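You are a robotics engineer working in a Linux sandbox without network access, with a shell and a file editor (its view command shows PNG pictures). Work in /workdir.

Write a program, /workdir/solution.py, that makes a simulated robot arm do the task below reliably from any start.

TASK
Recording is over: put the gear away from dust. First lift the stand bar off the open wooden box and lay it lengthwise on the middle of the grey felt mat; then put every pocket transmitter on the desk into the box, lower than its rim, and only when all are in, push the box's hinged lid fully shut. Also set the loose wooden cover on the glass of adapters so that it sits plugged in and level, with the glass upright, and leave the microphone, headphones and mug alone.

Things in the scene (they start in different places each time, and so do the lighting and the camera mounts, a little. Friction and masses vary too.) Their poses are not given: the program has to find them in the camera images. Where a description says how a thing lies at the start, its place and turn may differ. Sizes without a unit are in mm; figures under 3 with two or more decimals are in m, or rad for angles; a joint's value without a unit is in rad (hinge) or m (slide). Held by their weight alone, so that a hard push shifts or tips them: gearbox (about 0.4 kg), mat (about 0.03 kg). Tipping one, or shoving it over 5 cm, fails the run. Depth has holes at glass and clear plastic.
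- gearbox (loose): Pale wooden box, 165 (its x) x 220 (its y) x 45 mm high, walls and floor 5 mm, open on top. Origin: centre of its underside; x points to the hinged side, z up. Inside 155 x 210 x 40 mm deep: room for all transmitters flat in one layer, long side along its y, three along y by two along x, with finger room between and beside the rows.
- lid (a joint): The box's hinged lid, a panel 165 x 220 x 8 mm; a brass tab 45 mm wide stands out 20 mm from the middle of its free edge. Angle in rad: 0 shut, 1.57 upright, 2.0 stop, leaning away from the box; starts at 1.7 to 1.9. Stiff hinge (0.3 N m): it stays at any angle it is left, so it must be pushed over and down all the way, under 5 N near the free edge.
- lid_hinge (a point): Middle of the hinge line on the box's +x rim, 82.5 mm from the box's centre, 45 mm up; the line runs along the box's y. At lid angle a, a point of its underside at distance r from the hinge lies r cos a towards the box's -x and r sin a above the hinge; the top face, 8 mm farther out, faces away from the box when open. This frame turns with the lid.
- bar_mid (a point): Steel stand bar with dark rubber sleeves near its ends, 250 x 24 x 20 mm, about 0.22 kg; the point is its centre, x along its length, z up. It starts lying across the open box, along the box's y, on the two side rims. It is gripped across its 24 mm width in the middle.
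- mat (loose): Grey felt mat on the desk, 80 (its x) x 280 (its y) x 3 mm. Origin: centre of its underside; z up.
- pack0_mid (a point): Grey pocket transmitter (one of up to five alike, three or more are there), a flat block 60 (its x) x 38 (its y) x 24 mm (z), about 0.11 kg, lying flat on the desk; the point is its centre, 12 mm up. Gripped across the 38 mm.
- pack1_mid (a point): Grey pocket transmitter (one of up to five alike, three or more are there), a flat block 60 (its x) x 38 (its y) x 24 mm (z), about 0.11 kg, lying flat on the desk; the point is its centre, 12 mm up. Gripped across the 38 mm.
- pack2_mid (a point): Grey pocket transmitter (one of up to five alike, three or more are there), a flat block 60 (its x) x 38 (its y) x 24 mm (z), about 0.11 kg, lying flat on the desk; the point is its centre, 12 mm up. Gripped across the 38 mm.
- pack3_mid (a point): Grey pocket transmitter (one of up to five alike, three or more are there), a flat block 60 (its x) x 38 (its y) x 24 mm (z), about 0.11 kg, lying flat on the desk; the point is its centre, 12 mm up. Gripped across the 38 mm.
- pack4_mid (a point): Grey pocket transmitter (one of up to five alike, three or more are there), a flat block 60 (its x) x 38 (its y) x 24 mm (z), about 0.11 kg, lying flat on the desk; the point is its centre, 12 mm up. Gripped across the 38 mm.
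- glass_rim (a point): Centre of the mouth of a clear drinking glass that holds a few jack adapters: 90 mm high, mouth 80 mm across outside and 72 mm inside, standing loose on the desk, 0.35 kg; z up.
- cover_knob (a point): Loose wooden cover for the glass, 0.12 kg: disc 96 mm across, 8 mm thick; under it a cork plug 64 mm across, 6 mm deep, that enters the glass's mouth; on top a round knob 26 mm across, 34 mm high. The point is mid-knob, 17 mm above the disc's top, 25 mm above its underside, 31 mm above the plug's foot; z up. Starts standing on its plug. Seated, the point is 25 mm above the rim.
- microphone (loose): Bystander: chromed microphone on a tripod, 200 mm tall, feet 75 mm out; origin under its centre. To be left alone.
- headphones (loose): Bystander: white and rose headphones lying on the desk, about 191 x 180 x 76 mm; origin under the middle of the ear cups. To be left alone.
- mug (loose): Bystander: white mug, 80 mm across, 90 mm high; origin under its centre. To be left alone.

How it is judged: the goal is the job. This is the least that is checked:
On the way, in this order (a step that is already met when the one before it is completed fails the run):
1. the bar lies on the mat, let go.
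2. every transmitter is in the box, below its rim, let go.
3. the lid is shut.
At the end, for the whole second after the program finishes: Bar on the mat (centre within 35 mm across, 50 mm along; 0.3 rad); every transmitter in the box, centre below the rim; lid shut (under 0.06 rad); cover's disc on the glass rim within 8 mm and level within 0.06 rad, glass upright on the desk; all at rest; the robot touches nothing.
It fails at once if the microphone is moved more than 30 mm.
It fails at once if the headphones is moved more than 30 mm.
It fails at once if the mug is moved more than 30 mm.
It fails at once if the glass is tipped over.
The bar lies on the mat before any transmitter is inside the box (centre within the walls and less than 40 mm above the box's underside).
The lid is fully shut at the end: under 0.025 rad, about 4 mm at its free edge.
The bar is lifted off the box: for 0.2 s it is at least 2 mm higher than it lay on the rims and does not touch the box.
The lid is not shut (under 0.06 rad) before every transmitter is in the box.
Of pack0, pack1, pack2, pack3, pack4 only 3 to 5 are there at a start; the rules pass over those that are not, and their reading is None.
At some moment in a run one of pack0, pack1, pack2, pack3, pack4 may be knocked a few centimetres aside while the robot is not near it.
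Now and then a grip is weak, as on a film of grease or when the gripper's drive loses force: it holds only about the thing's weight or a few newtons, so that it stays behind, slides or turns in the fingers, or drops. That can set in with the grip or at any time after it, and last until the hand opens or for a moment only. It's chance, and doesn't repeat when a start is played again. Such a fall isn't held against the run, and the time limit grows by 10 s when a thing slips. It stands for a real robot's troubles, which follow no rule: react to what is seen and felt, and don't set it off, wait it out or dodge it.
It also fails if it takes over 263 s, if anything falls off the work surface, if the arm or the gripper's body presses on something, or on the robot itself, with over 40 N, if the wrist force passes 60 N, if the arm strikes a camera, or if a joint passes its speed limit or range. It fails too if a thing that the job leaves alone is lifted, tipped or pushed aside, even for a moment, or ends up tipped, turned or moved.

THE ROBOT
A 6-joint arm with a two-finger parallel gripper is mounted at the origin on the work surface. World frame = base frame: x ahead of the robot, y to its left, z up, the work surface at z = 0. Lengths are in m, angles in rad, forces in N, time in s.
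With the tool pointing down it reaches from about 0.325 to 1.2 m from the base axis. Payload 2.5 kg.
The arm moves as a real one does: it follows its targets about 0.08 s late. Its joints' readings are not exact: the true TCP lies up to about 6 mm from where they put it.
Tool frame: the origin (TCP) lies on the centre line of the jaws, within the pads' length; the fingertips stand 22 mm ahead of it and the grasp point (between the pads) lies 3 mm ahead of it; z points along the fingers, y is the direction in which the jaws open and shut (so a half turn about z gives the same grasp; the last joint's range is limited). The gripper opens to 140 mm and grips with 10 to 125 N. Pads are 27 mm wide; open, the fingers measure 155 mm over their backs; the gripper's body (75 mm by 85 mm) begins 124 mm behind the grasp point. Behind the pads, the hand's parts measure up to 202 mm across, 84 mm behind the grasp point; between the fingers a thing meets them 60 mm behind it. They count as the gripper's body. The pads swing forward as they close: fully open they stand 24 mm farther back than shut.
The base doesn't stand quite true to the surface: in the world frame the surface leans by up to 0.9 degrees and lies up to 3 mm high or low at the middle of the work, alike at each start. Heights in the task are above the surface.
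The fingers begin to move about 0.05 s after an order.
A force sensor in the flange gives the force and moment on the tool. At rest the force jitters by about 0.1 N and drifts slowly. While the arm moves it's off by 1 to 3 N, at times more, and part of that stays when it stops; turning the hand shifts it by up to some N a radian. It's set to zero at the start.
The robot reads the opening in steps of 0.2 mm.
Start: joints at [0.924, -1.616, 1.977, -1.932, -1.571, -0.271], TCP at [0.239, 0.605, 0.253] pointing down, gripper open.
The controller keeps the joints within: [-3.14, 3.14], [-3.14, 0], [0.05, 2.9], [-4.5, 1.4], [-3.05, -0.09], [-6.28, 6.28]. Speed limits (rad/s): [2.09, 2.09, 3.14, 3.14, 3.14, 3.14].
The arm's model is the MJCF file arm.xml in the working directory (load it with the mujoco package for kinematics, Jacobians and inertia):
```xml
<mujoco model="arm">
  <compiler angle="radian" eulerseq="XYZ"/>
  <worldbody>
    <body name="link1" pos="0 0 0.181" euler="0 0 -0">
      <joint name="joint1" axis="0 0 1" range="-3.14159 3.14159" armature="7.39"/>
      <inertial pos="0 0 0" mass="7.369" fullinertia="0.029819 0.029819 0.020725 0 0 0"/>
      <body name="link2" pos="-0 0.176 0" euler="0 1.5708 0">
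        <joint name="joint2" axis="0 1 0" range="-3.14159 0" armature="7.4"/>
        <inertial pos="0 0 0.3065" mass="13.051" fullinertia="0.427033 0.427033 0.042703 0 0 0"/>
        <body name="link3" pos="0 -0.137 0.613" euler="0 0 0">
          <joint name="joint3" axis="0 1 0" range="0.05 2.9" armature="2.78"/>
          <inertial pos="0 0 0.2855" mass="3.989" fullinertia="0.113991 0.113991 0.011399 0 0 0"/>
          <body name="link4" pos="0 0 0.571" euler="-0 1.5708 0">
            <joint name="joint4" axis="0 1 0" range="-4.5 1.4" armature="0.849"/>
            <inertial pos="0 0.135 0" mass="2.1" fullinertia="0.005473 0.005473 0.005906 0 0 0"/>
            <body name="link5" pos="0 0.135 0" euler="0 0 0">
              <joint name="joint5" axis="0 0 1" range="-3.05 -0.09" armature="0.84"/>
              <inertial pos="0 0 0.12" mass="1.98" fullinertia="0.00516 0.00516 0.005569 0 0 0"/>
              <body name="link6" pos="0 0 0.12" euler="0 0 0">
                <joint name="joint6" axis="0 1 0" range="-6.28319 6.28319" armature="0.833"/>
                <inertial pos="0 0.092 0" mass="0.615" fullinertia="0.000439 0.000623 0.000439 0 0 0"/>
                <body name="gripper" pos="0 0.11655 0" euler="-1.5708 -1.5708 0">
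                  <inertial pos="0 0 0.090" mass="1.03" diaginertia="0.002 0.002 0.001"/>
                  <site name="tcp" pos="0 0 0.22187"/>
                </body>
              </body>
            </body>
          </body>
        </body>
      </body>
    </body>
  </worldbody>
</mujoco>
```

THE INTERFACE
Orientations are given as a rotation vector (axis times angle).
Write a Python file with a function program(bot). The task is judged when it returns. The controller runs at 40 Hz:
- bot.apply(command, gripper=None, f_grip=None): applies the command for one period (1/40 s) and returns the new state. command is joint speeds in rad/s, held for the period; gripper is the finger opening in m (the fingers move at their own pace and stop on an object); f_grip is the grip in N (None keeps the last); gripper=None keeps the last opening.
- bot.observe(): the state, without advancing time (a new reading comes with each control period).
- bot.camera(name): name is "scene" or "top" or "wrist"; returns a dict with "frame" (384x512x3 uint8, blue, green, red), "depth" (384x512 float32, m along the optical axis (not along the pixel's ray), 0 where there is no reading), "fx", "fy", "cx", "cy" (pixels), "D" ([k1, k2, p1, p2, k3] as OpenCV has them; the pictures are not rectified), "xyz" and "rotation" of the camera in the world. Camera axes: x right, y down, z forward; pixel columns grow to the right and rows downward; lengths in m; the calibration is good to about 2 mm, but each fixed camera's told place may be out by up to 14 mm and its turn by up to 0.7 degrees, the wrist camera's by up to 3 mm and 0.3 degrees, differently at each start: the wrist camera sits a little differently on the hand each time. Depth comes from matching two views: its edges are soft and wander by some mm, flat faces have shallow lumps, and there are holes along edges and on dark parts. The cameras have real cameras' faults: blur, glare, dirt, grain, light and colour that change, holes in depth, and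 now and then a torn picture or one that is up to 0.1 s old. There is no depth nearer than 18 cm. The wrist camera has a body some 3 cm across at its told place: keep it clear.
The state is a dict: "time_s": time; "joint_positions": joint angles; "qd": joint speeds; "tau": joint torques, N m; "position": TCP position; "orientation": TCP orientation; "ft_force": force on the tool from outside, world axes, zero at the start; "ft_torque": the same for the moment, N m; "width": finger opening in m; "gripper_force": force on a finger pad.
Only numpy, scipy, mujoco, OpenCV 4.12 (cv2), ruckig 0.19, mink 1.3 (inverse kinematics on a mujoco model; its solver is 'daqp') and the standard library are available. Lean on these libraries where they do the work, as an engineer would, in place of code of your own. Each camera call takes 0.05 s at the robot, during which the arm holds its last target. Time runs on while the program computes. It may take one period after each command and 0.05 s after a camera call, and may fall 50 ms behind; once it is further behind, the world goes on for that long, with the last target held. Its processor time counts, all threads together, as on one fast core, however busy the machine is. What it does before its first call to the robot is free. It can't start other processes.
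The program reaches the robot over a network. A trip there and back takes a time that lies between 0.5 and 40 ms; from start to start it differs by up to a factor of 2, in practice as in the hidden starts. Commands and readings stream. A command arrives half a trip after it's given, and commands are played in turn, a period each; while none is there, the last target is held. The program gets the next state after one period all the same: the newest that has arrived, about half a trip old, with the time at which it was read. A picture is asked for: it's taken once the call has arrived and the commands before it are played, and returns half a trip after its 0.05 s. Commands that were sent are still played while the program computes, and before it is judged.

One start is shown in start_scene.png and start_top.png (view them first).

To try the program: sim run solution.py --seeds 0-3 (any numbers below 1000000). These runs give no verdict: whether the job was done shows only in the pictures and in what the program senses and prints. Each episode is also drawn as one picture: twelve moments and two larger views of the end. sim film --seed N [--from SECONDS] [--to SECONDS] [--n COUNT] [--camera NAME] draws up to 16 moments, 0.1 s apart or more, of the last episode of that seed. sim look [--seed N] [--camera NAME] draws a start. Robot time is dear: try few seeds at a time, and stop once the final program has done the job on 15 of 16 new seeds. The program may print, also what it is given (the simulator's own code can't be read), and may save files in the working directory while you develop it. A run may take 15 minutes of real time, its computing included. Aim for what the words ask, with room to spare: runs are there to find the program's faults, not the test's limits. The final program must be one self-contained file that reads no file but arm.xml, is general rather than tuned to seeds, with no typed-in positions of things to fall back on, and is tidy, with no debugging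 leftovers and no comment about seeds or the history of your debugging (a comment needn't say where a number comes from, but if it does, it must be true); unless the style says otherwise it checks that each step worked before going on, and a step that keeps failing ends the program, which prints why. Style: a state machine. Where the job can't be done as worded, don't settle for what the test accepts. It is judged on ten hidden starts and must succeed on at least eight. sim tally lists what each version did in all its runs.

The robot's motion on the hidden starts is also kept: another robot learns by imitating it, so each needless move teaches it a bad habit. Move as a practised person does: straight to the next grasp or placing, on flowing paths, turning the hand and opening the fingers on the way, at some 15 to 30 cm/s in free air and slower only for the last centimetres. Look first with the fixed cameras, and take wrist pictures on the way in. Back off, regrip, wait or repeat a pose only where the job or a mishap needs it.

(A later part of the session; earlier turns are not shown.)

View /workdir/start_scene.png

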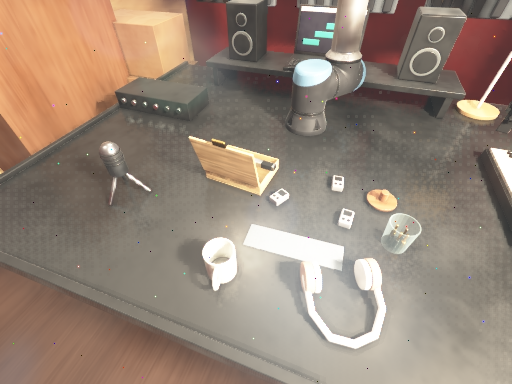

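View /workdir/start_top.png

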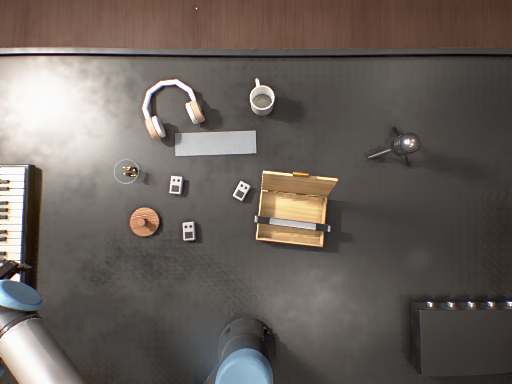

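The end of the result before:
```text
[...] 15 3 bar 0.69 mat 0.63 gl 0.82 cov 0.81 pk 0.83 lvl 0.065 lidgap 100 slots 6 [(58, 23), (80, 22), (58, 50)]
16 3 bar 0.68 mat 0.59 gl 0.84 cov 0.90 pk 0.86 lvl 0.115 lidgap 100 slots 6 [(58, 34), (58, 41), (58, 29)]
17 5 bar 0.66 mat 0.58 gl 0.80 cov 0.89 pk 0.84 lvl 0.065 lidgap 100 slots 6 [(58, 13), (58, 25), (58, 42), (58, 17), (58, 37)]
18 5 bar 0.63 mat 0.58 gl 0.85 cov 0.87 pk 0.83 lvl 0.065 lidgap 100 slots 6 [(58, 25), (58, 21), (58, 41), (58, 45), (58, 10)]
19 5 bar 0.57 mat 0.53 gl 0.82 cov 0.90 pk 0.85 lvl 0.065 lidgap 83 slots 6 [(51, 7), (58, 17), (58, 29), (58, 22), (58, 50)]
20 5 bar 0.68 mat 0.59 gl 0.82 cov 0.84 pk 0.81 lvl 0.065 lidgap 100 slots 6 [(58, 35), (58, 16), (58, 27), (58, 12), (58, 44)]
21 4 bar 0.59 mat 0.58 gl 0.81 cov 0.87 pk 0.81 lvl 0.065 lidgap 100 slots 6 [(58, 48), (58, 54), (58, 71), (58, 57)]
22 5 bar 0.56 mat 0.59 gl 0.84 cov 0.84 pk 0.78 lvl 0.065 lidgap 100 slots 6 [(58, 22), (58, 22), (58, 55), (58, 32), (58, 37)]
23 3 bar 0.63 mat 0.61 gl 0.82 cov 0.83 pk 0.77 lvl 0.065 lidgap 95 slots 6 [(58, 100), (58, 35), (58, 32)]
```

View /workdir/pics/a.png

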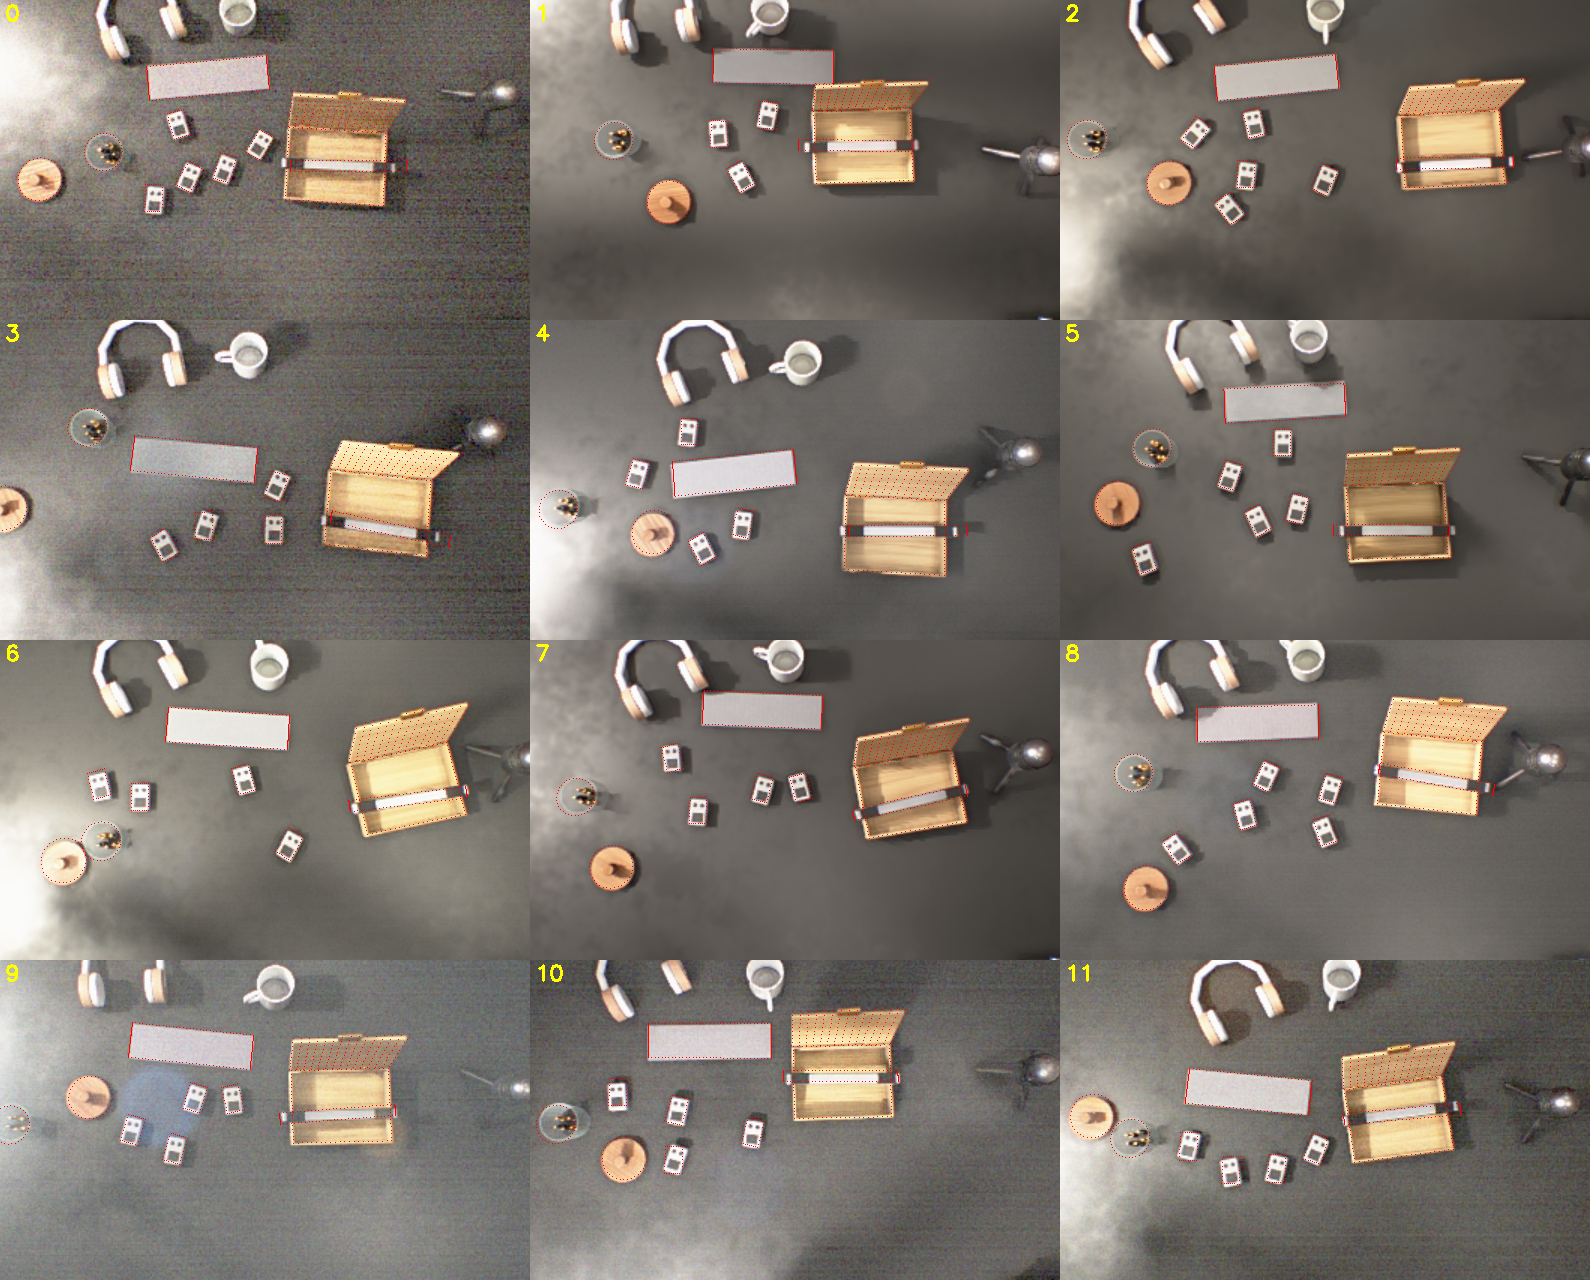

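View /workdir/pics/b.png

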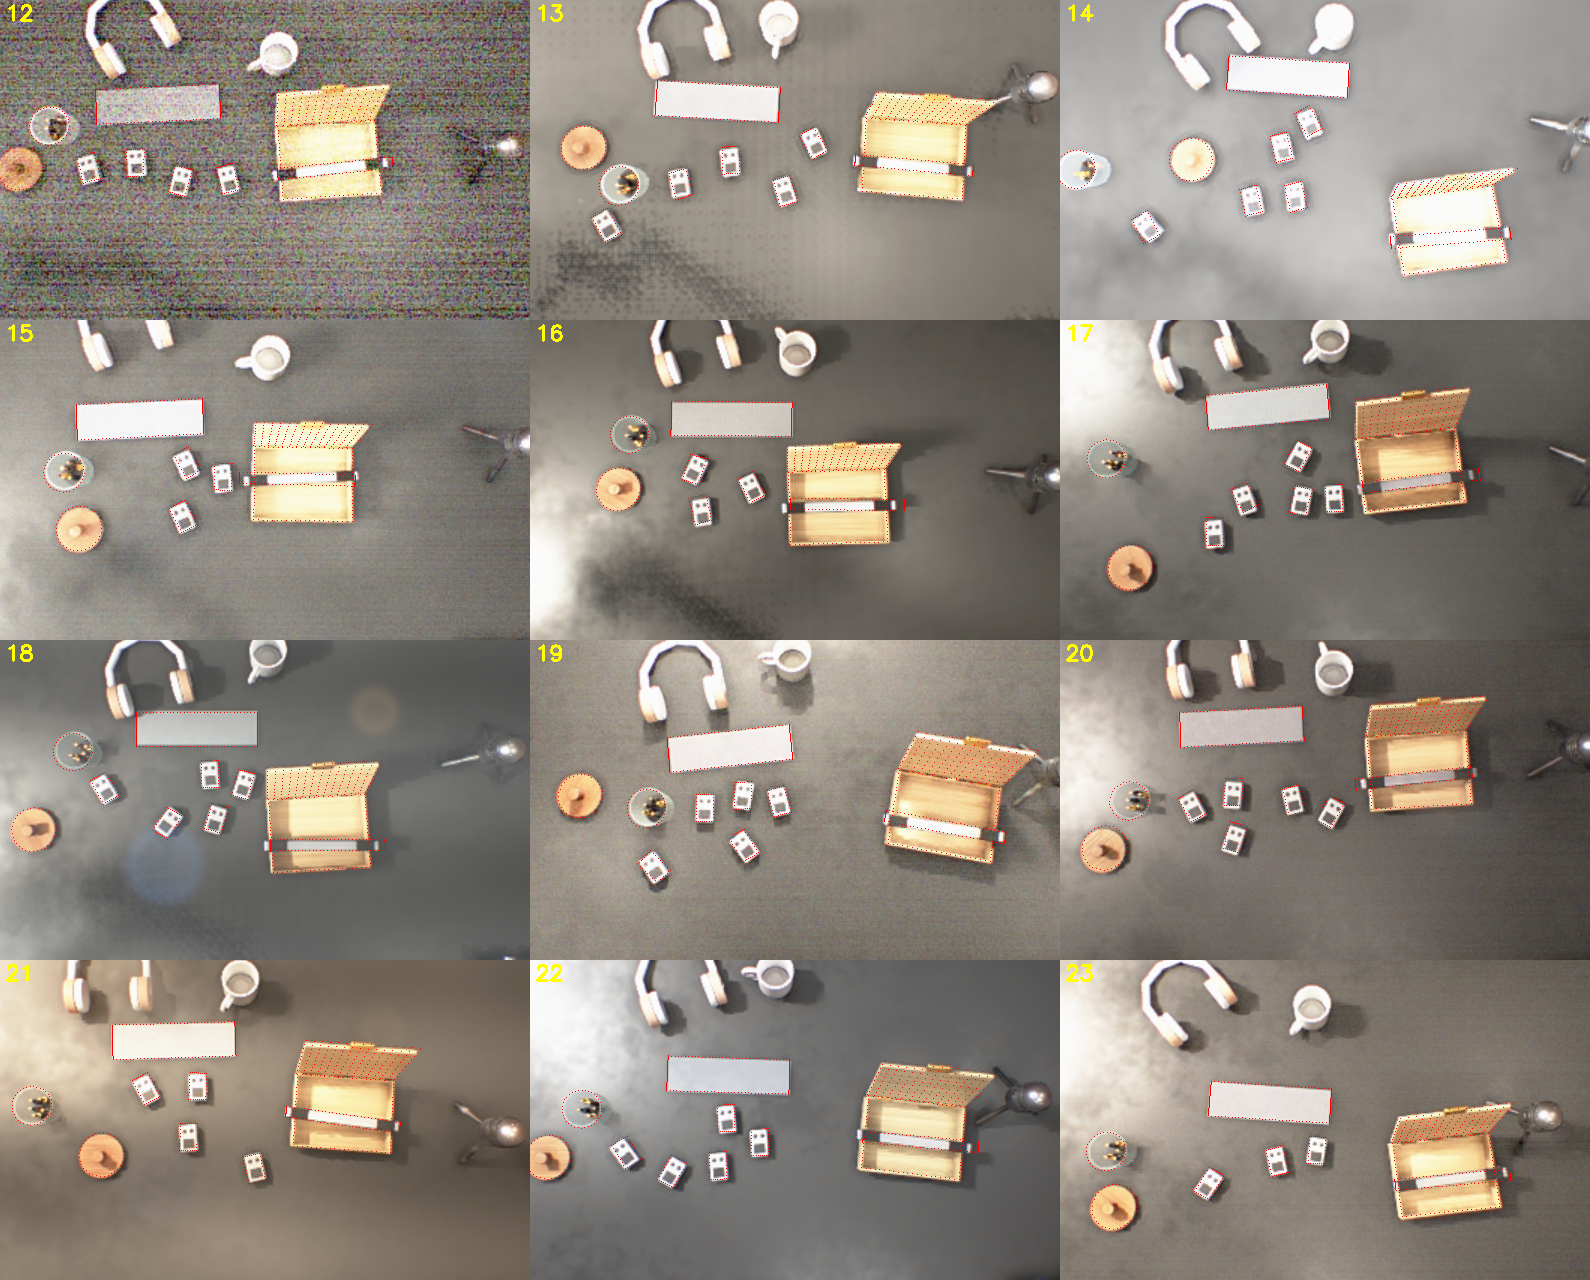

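```bash
cd /workdir && awk 'length>120{print FNR": "length}' solution.py; sim run solution.py --seeds 104-107
```

```text
seed 104: ran (57.28 s, 1.81 s of it while the program computed)
  peaks (forces smoothed over 0.04 s; joint_speed as a share of its limit): {'wrist_N': 17.26, 'joint_speed': 0.62}
  printed:
    36.0 s, stow_pack: it slipped in the fingers
    Done: bar on the mat, 4 transmitters in the box, lid shut, cover on the glass.
seed 105: ran (49.8 s, 1.94 s of it while the program computed)
  peaks (forces smoothed over 0.04 s; joint_speed as a share of its limit): {'wrist_N': 16.0, 'joint_speed': 0.62}
  printed:
    Done: bar on the mat, 3 transmitters in the box, lid shut, cover on the glass.
seed 106: ran (68.86 s, 1.55 s of it while the program computed)
  peaks (forces smoothed over 0.04 s; joint_speed as a share of its limit): {'wrist_N': 15.93, 'joint_speed': 0.58}
  printed:
    60.5 s, seat_cover: it slipped in the fingers
    Done: bar on the mat, 5 transmitters in the box, lid shut, cover on the glass.
seed 107: ran (60.19 s, 1.48 s of it while the program computed)
  peaks (forces smoothed over 0.04 s; joint_speed as a share of its limit): {'wrist_N': 14.03, 'joint_speed': 0.63}
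  printed:
    Done: bar on the mat, 5 transmitters in the box, lid shut, cover on the glass.
seed 104 drawn, picture: /workdir/pics/film_83_104.png
seed 105 drawn, picture: /workdir/pics/film_83_105.png
seed 106 drawn, picture: /workdir/pics/film_83_106.png
seed 107 drawn, picture: /workdir/pics/film_83_107.png
4 run
```

View /workdir/pics/film_83_104.png

View /workdir/pics/film_83_105.png

View /workdir/pics/film_83_106.png

View /workdir/pics/film_83_107.png

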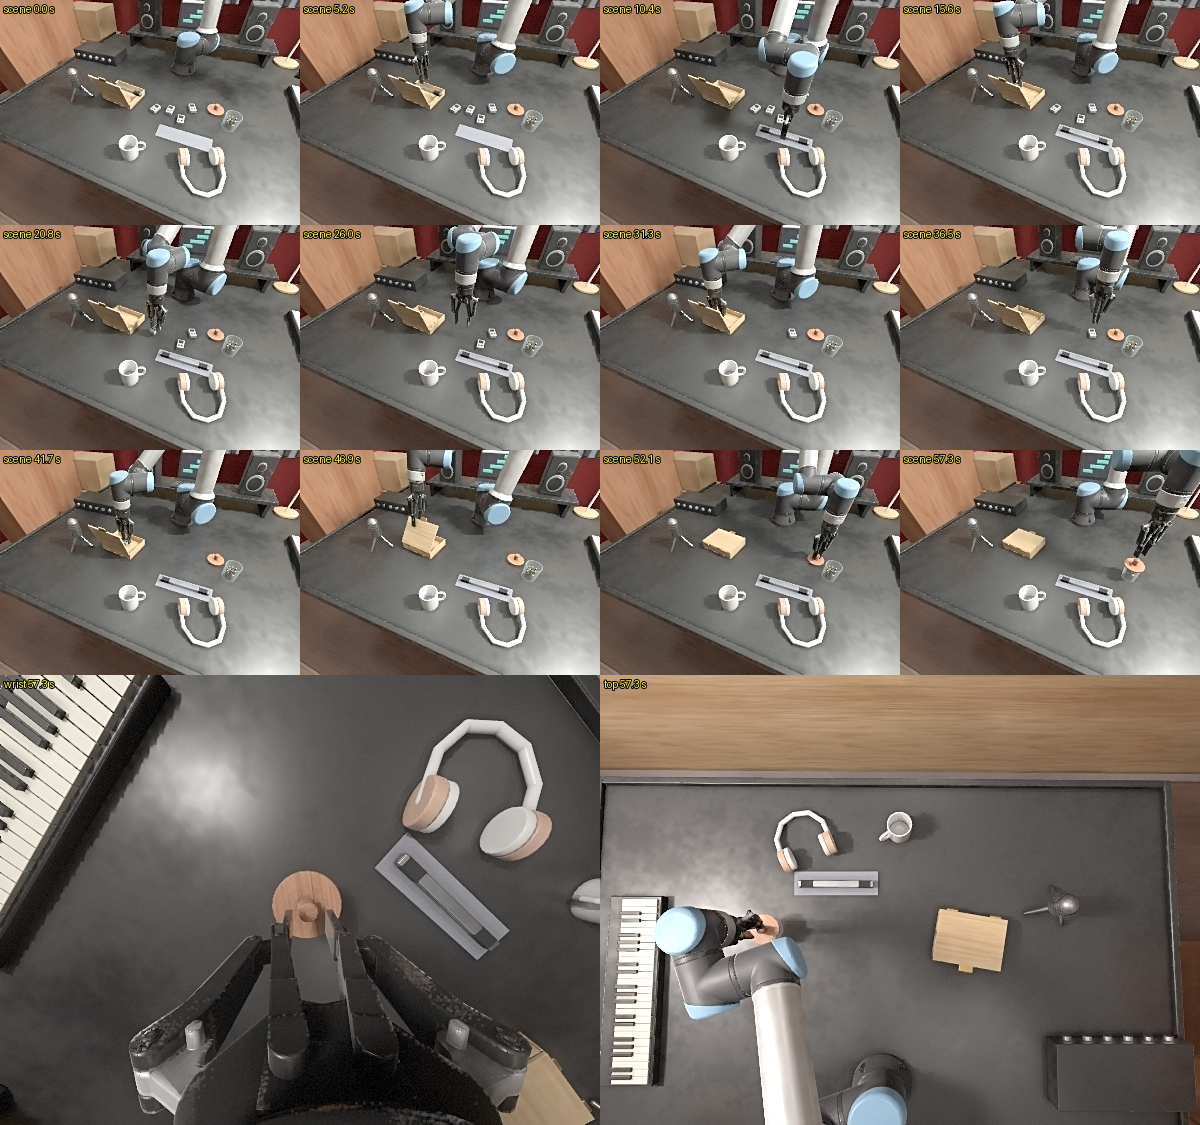

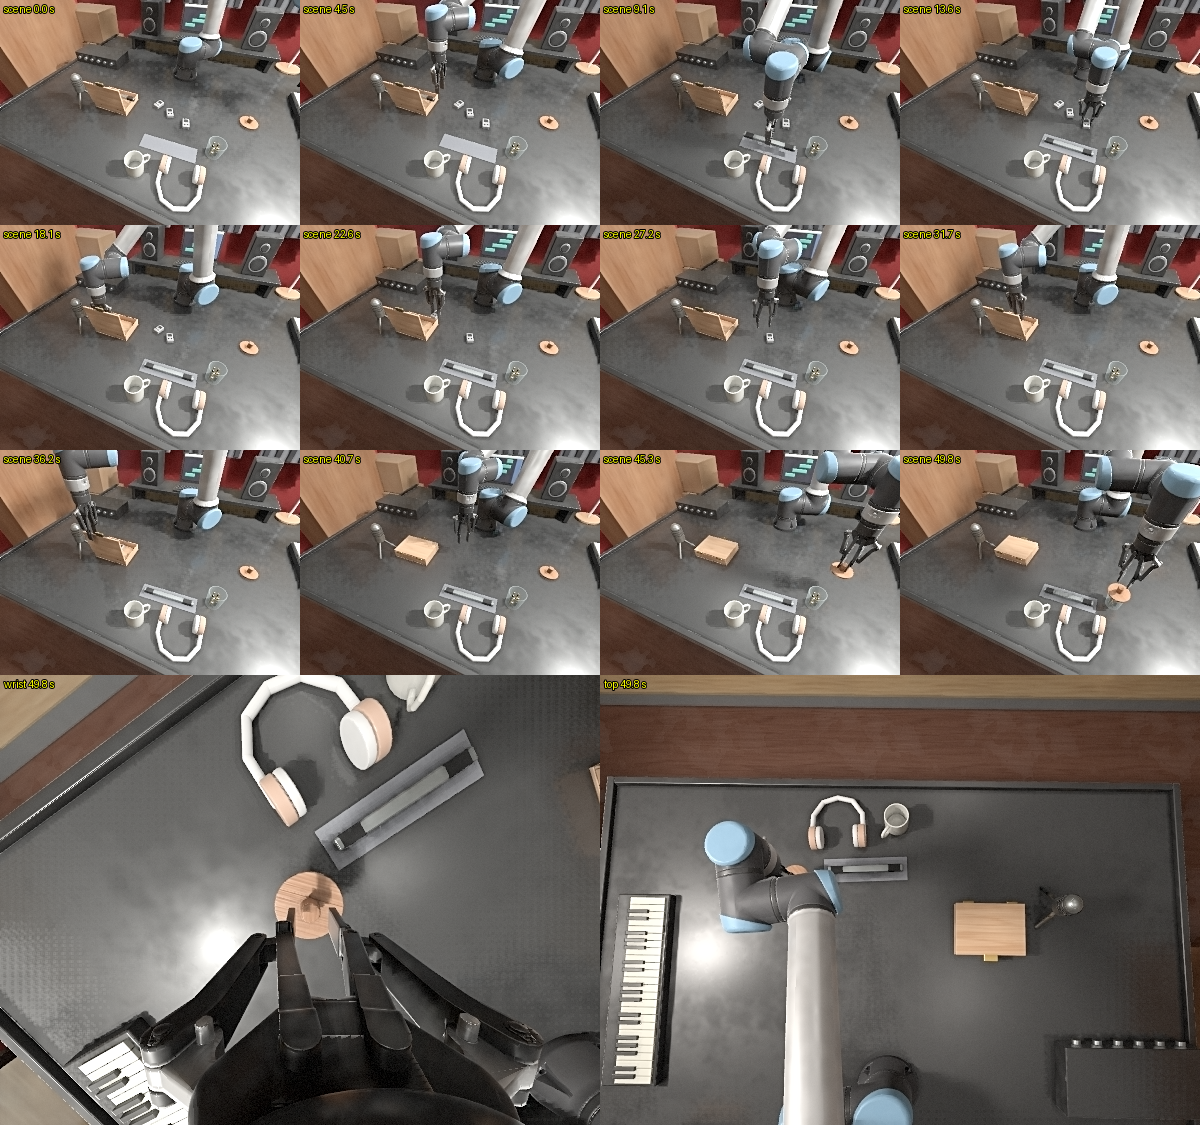

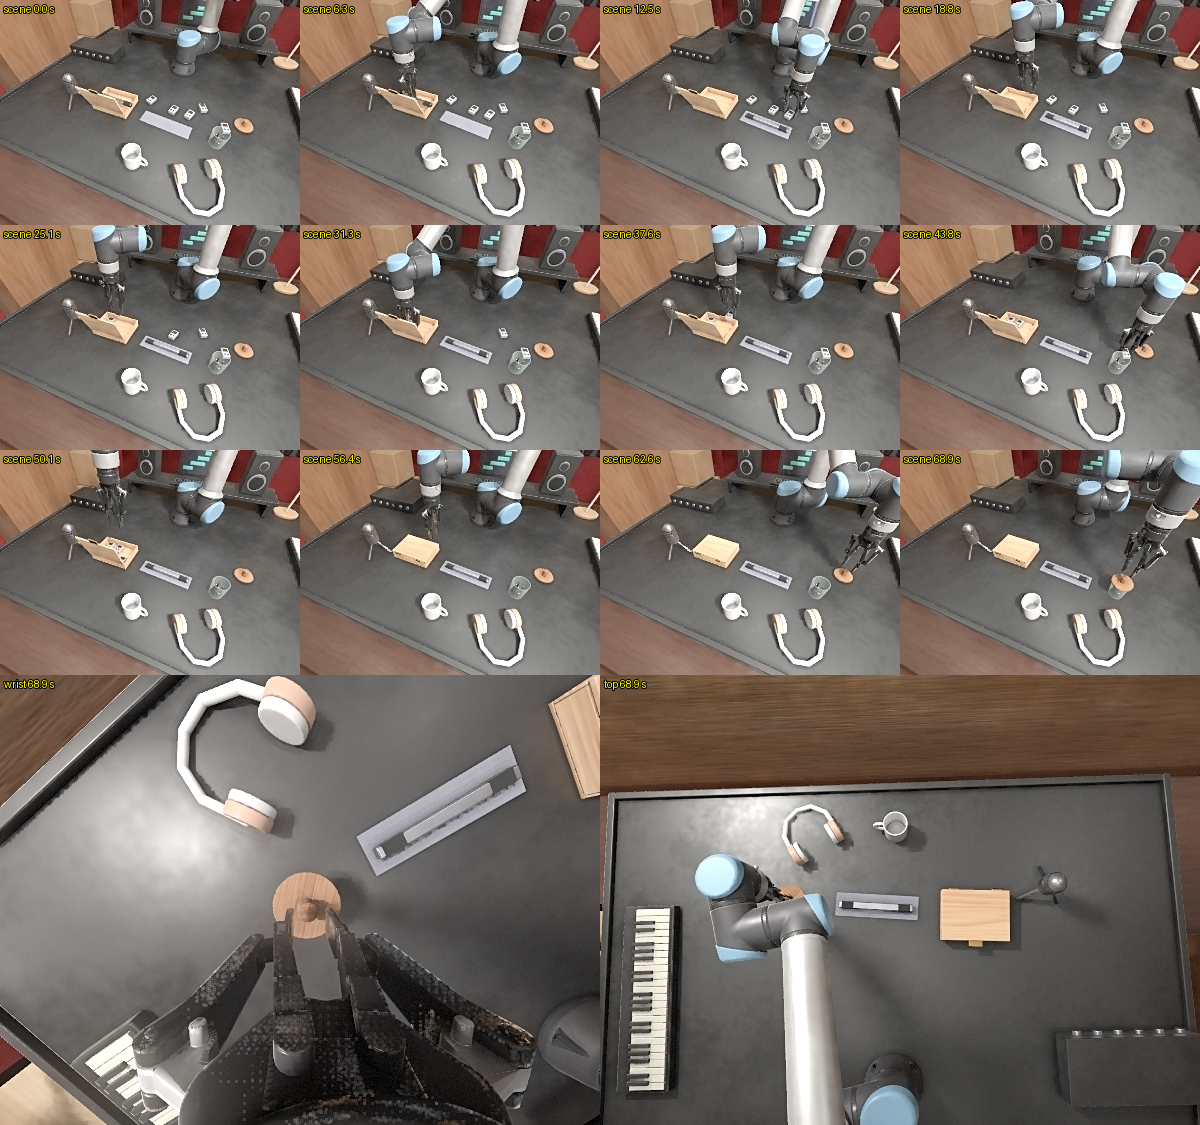

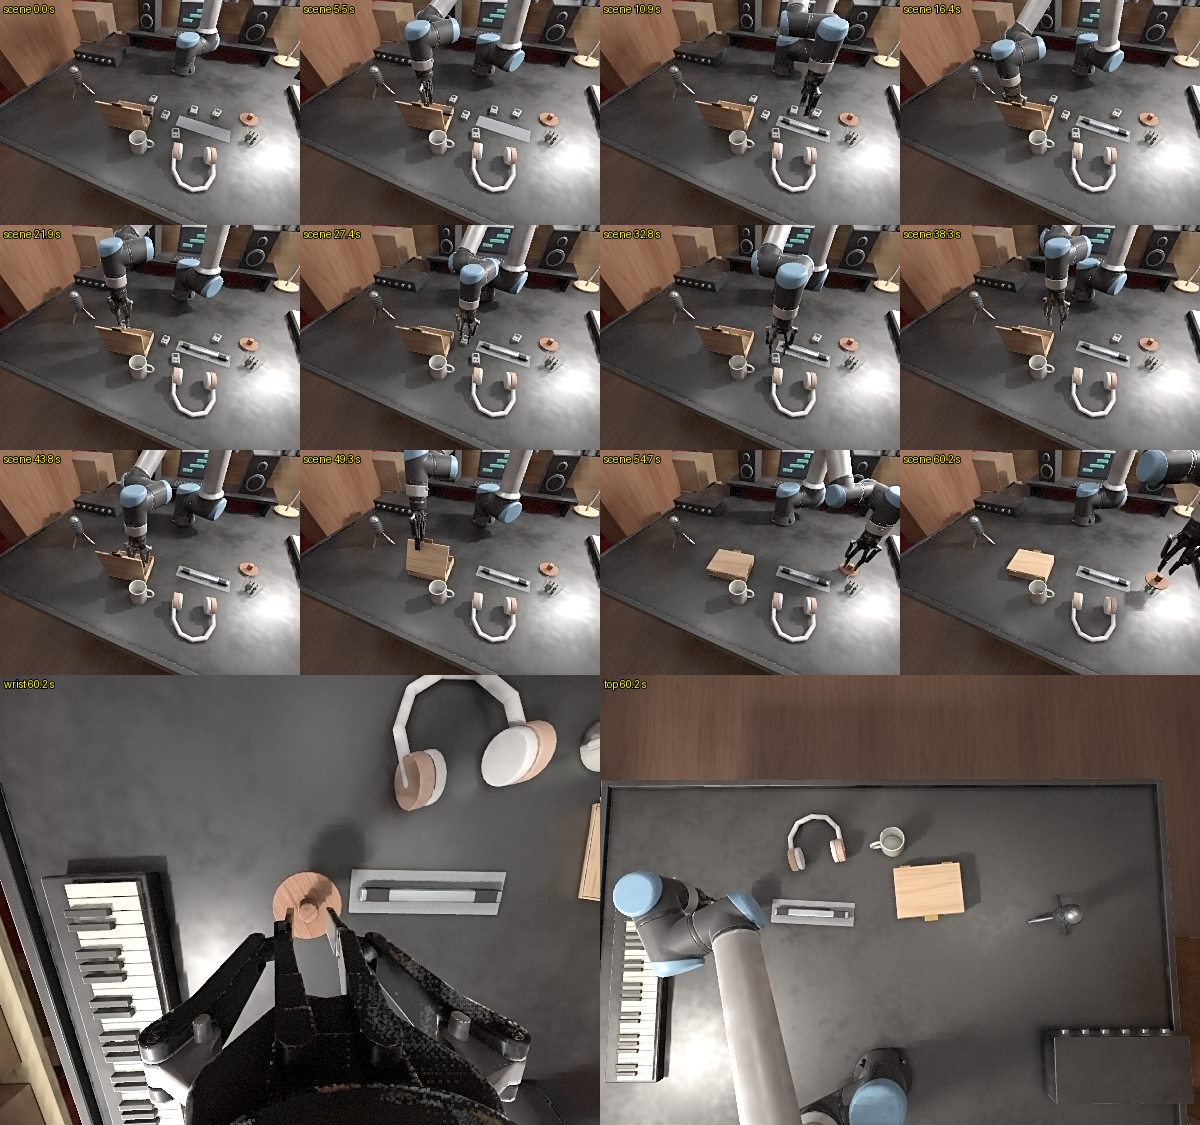

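```bash
cd /workdir && sim run solution.py --seeds 108-111
```

```text
seed 108: ran (56.95 s, 1.62 s of it while the program computed)
  peaks (forces smoothed over 0.04 s; joint_speed as a share of its limit): {'wrist_N': 15.75, 'joint_speed': 0.64}
  printed:
    35.6 s, stow_pack: it slipped in the fingers
    Done: bar on the mat, 4 transmitters in the box, lid shut, cover on the glass.
seed 109: ran (63.2 s, 1.61 s of it while the program computed)
  peaks (forces smoothed over 0.04 s; joint_speed as a share of its limit): {'wrist_N': 13.5, 'joint_speed': 0.58}
  printed:
    40.2 s, stow_pack: it slipped in the fingers
    42.5 s, stow_pack: it slipped in the fingers
    Done: bar on the mat, 5 transmitters in the box, lid shut, cover on the glass.
seed 110: ran (55.63 s, 1.91 s of it while the program computed)
  peaks (forces smoothed over 0.04 s; joint_speed as a share of its limit): {'wrist_N': 16.01, 'joint_speed': 0.62}
  printed:
    27.6 s, stow_pack: it slipped in the fingers
    Done: bar on the mat, 4 transmitters in the box, lid shut, cover on the glass.
seed 111: ran (56.93 s, 2.11 s of it while the program computed)
  peaks (forces smoothed over 0.04 s; joint_speed as a share of its limit): {'wrist_N': 16.35, 'joint_speed': 0.63}
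  printed:
    26.9 s, fetch_pack: there is no room for the fingers
    28.4 s, fetch_pack: there is no room for the fingers
    Done: bar on the mat, 3 transmitters in the box, lid shut, cover on the glass.
seed 108 drawn, picture: /workdir/pics/film_87_108.png
seed 109 drawn, picture: /workdir/pics/film_87_109.png
seed 110 drawn, picture: /workdir/pics/film_87_110.png
seed 111 drawn, picture: /workdir/pics/film_87_111.png
4 run
```

View /workdir/pics/film_87_108.png

View /workdir/pics/film_87_109.png

View /workdir/pics/film_87_110.png

View /workdir/pics/film_87_111.png

```bash
cd /workdir && sim film --seed 111 --from 24 --to 35 --n 12 --camera wrist; sim film --seed 109 --from 39 --to 46 --n 16 --camera wrist
```

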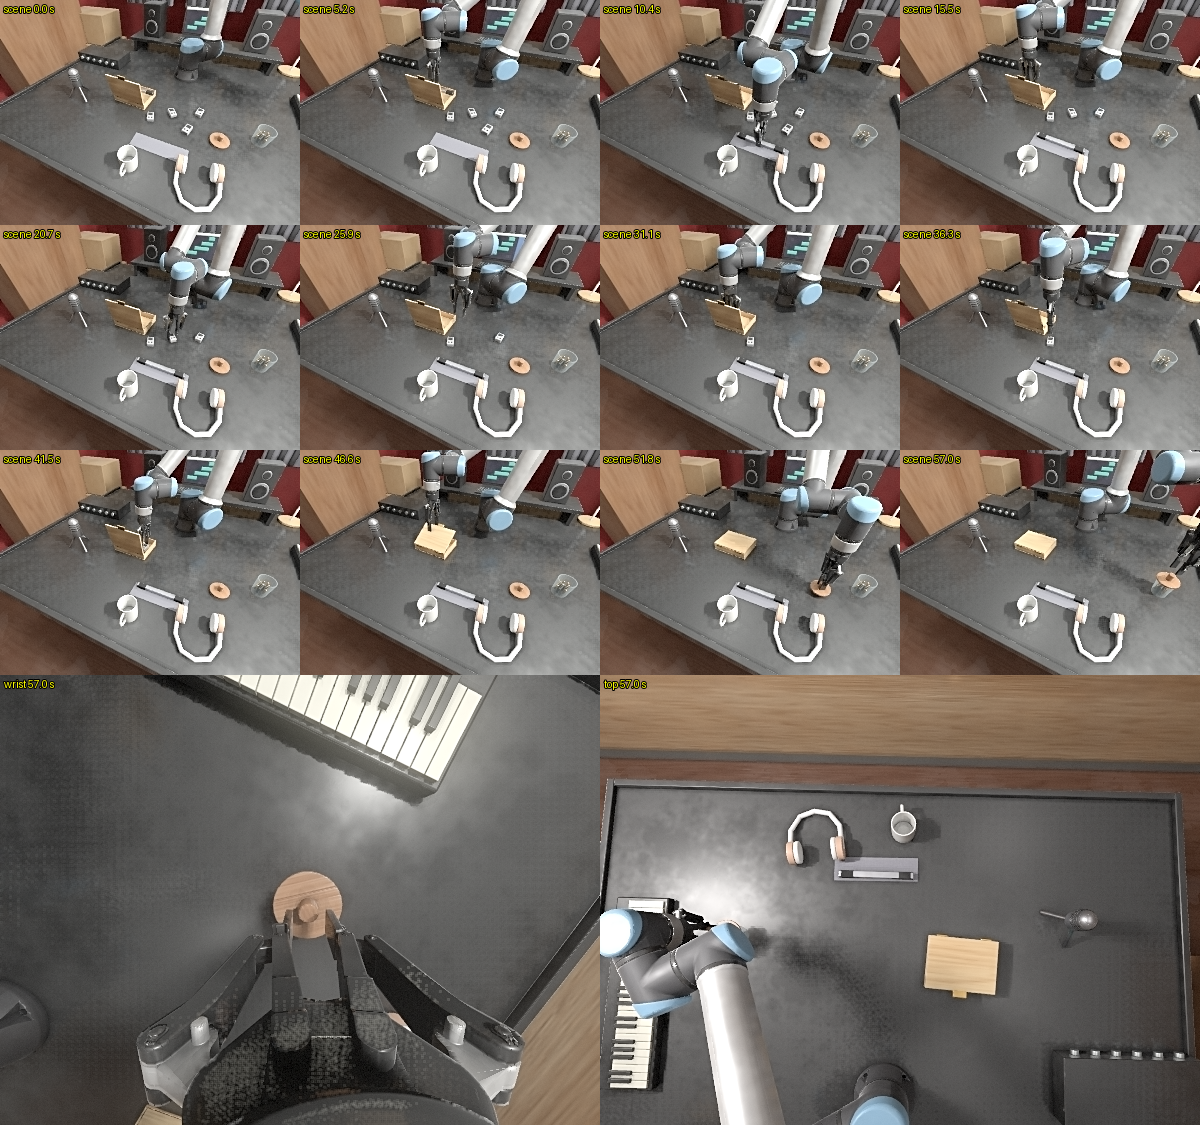

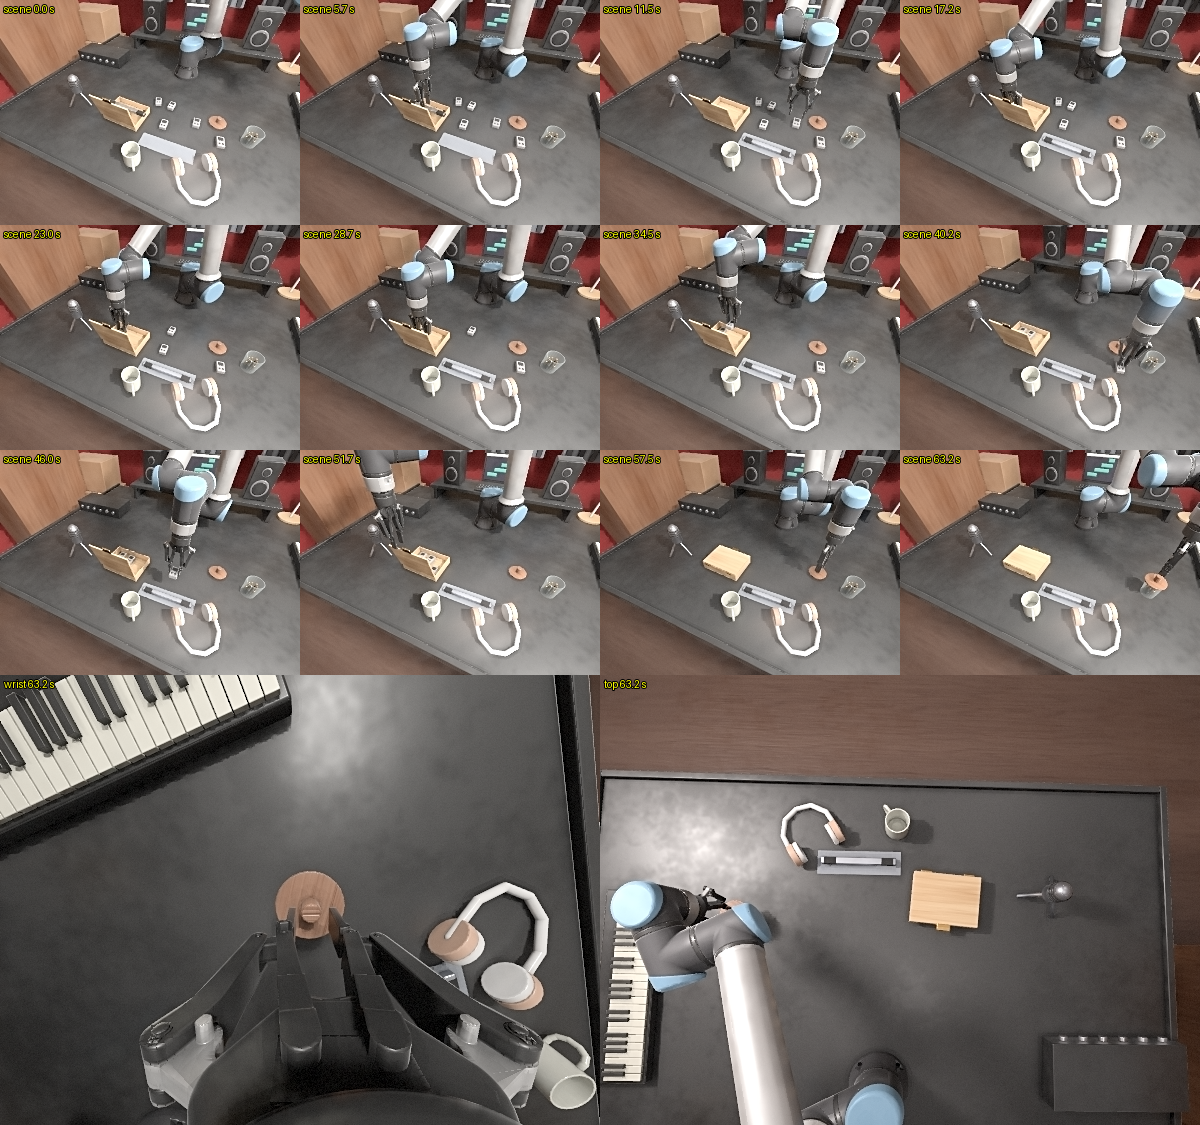

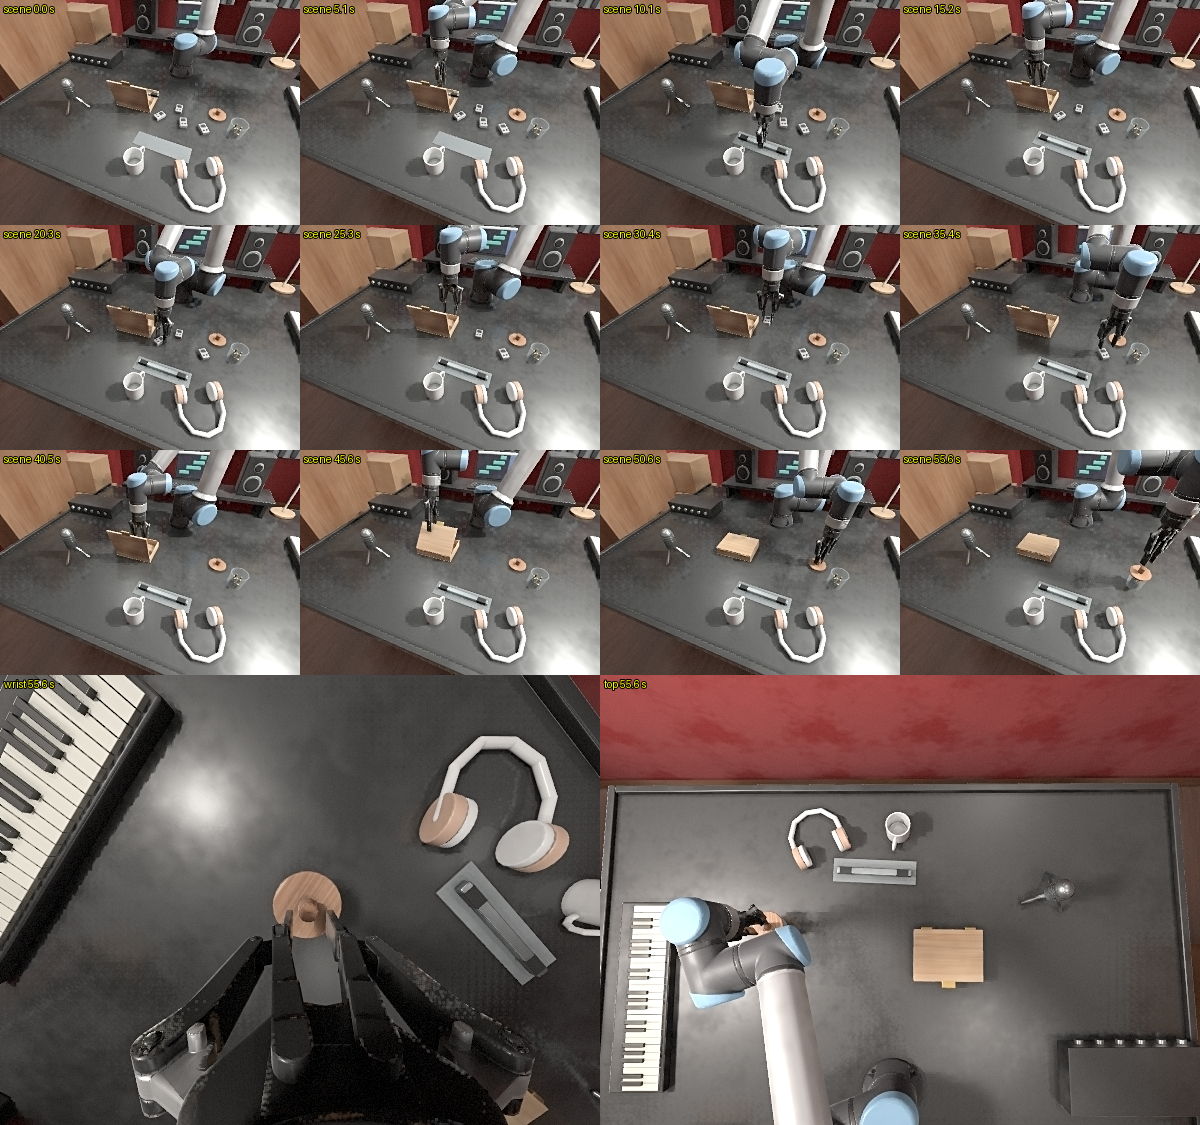

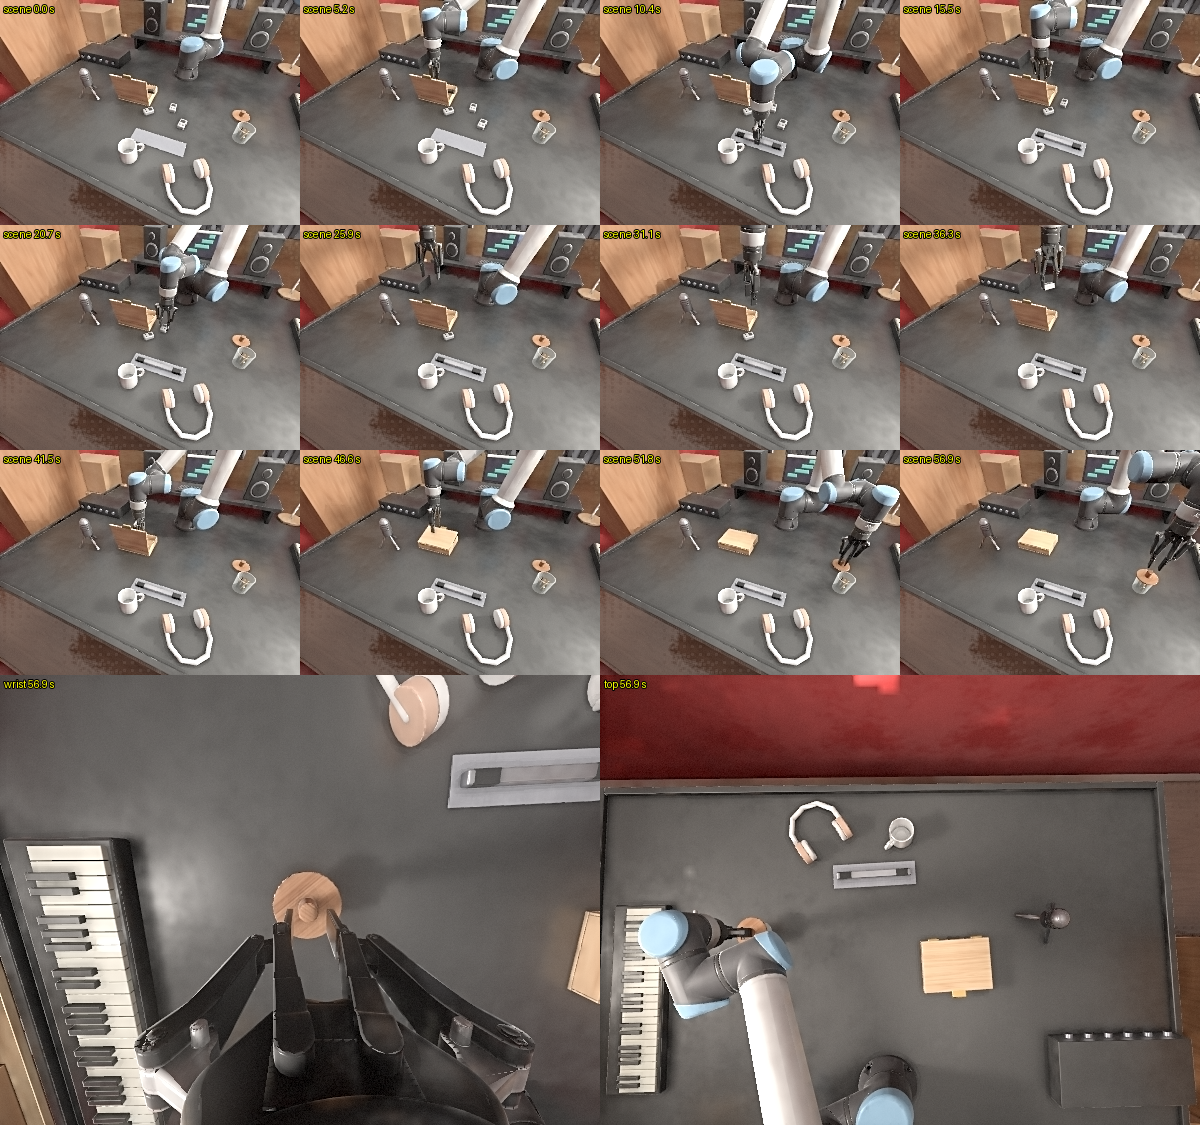

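```text
picture: /workdir/pics/part_5_111.png
picture: /workdir/pics/part_6_109.png
```

View /workdir/pics/part_5_111.png

View /workdir/pics/part_6_109.png

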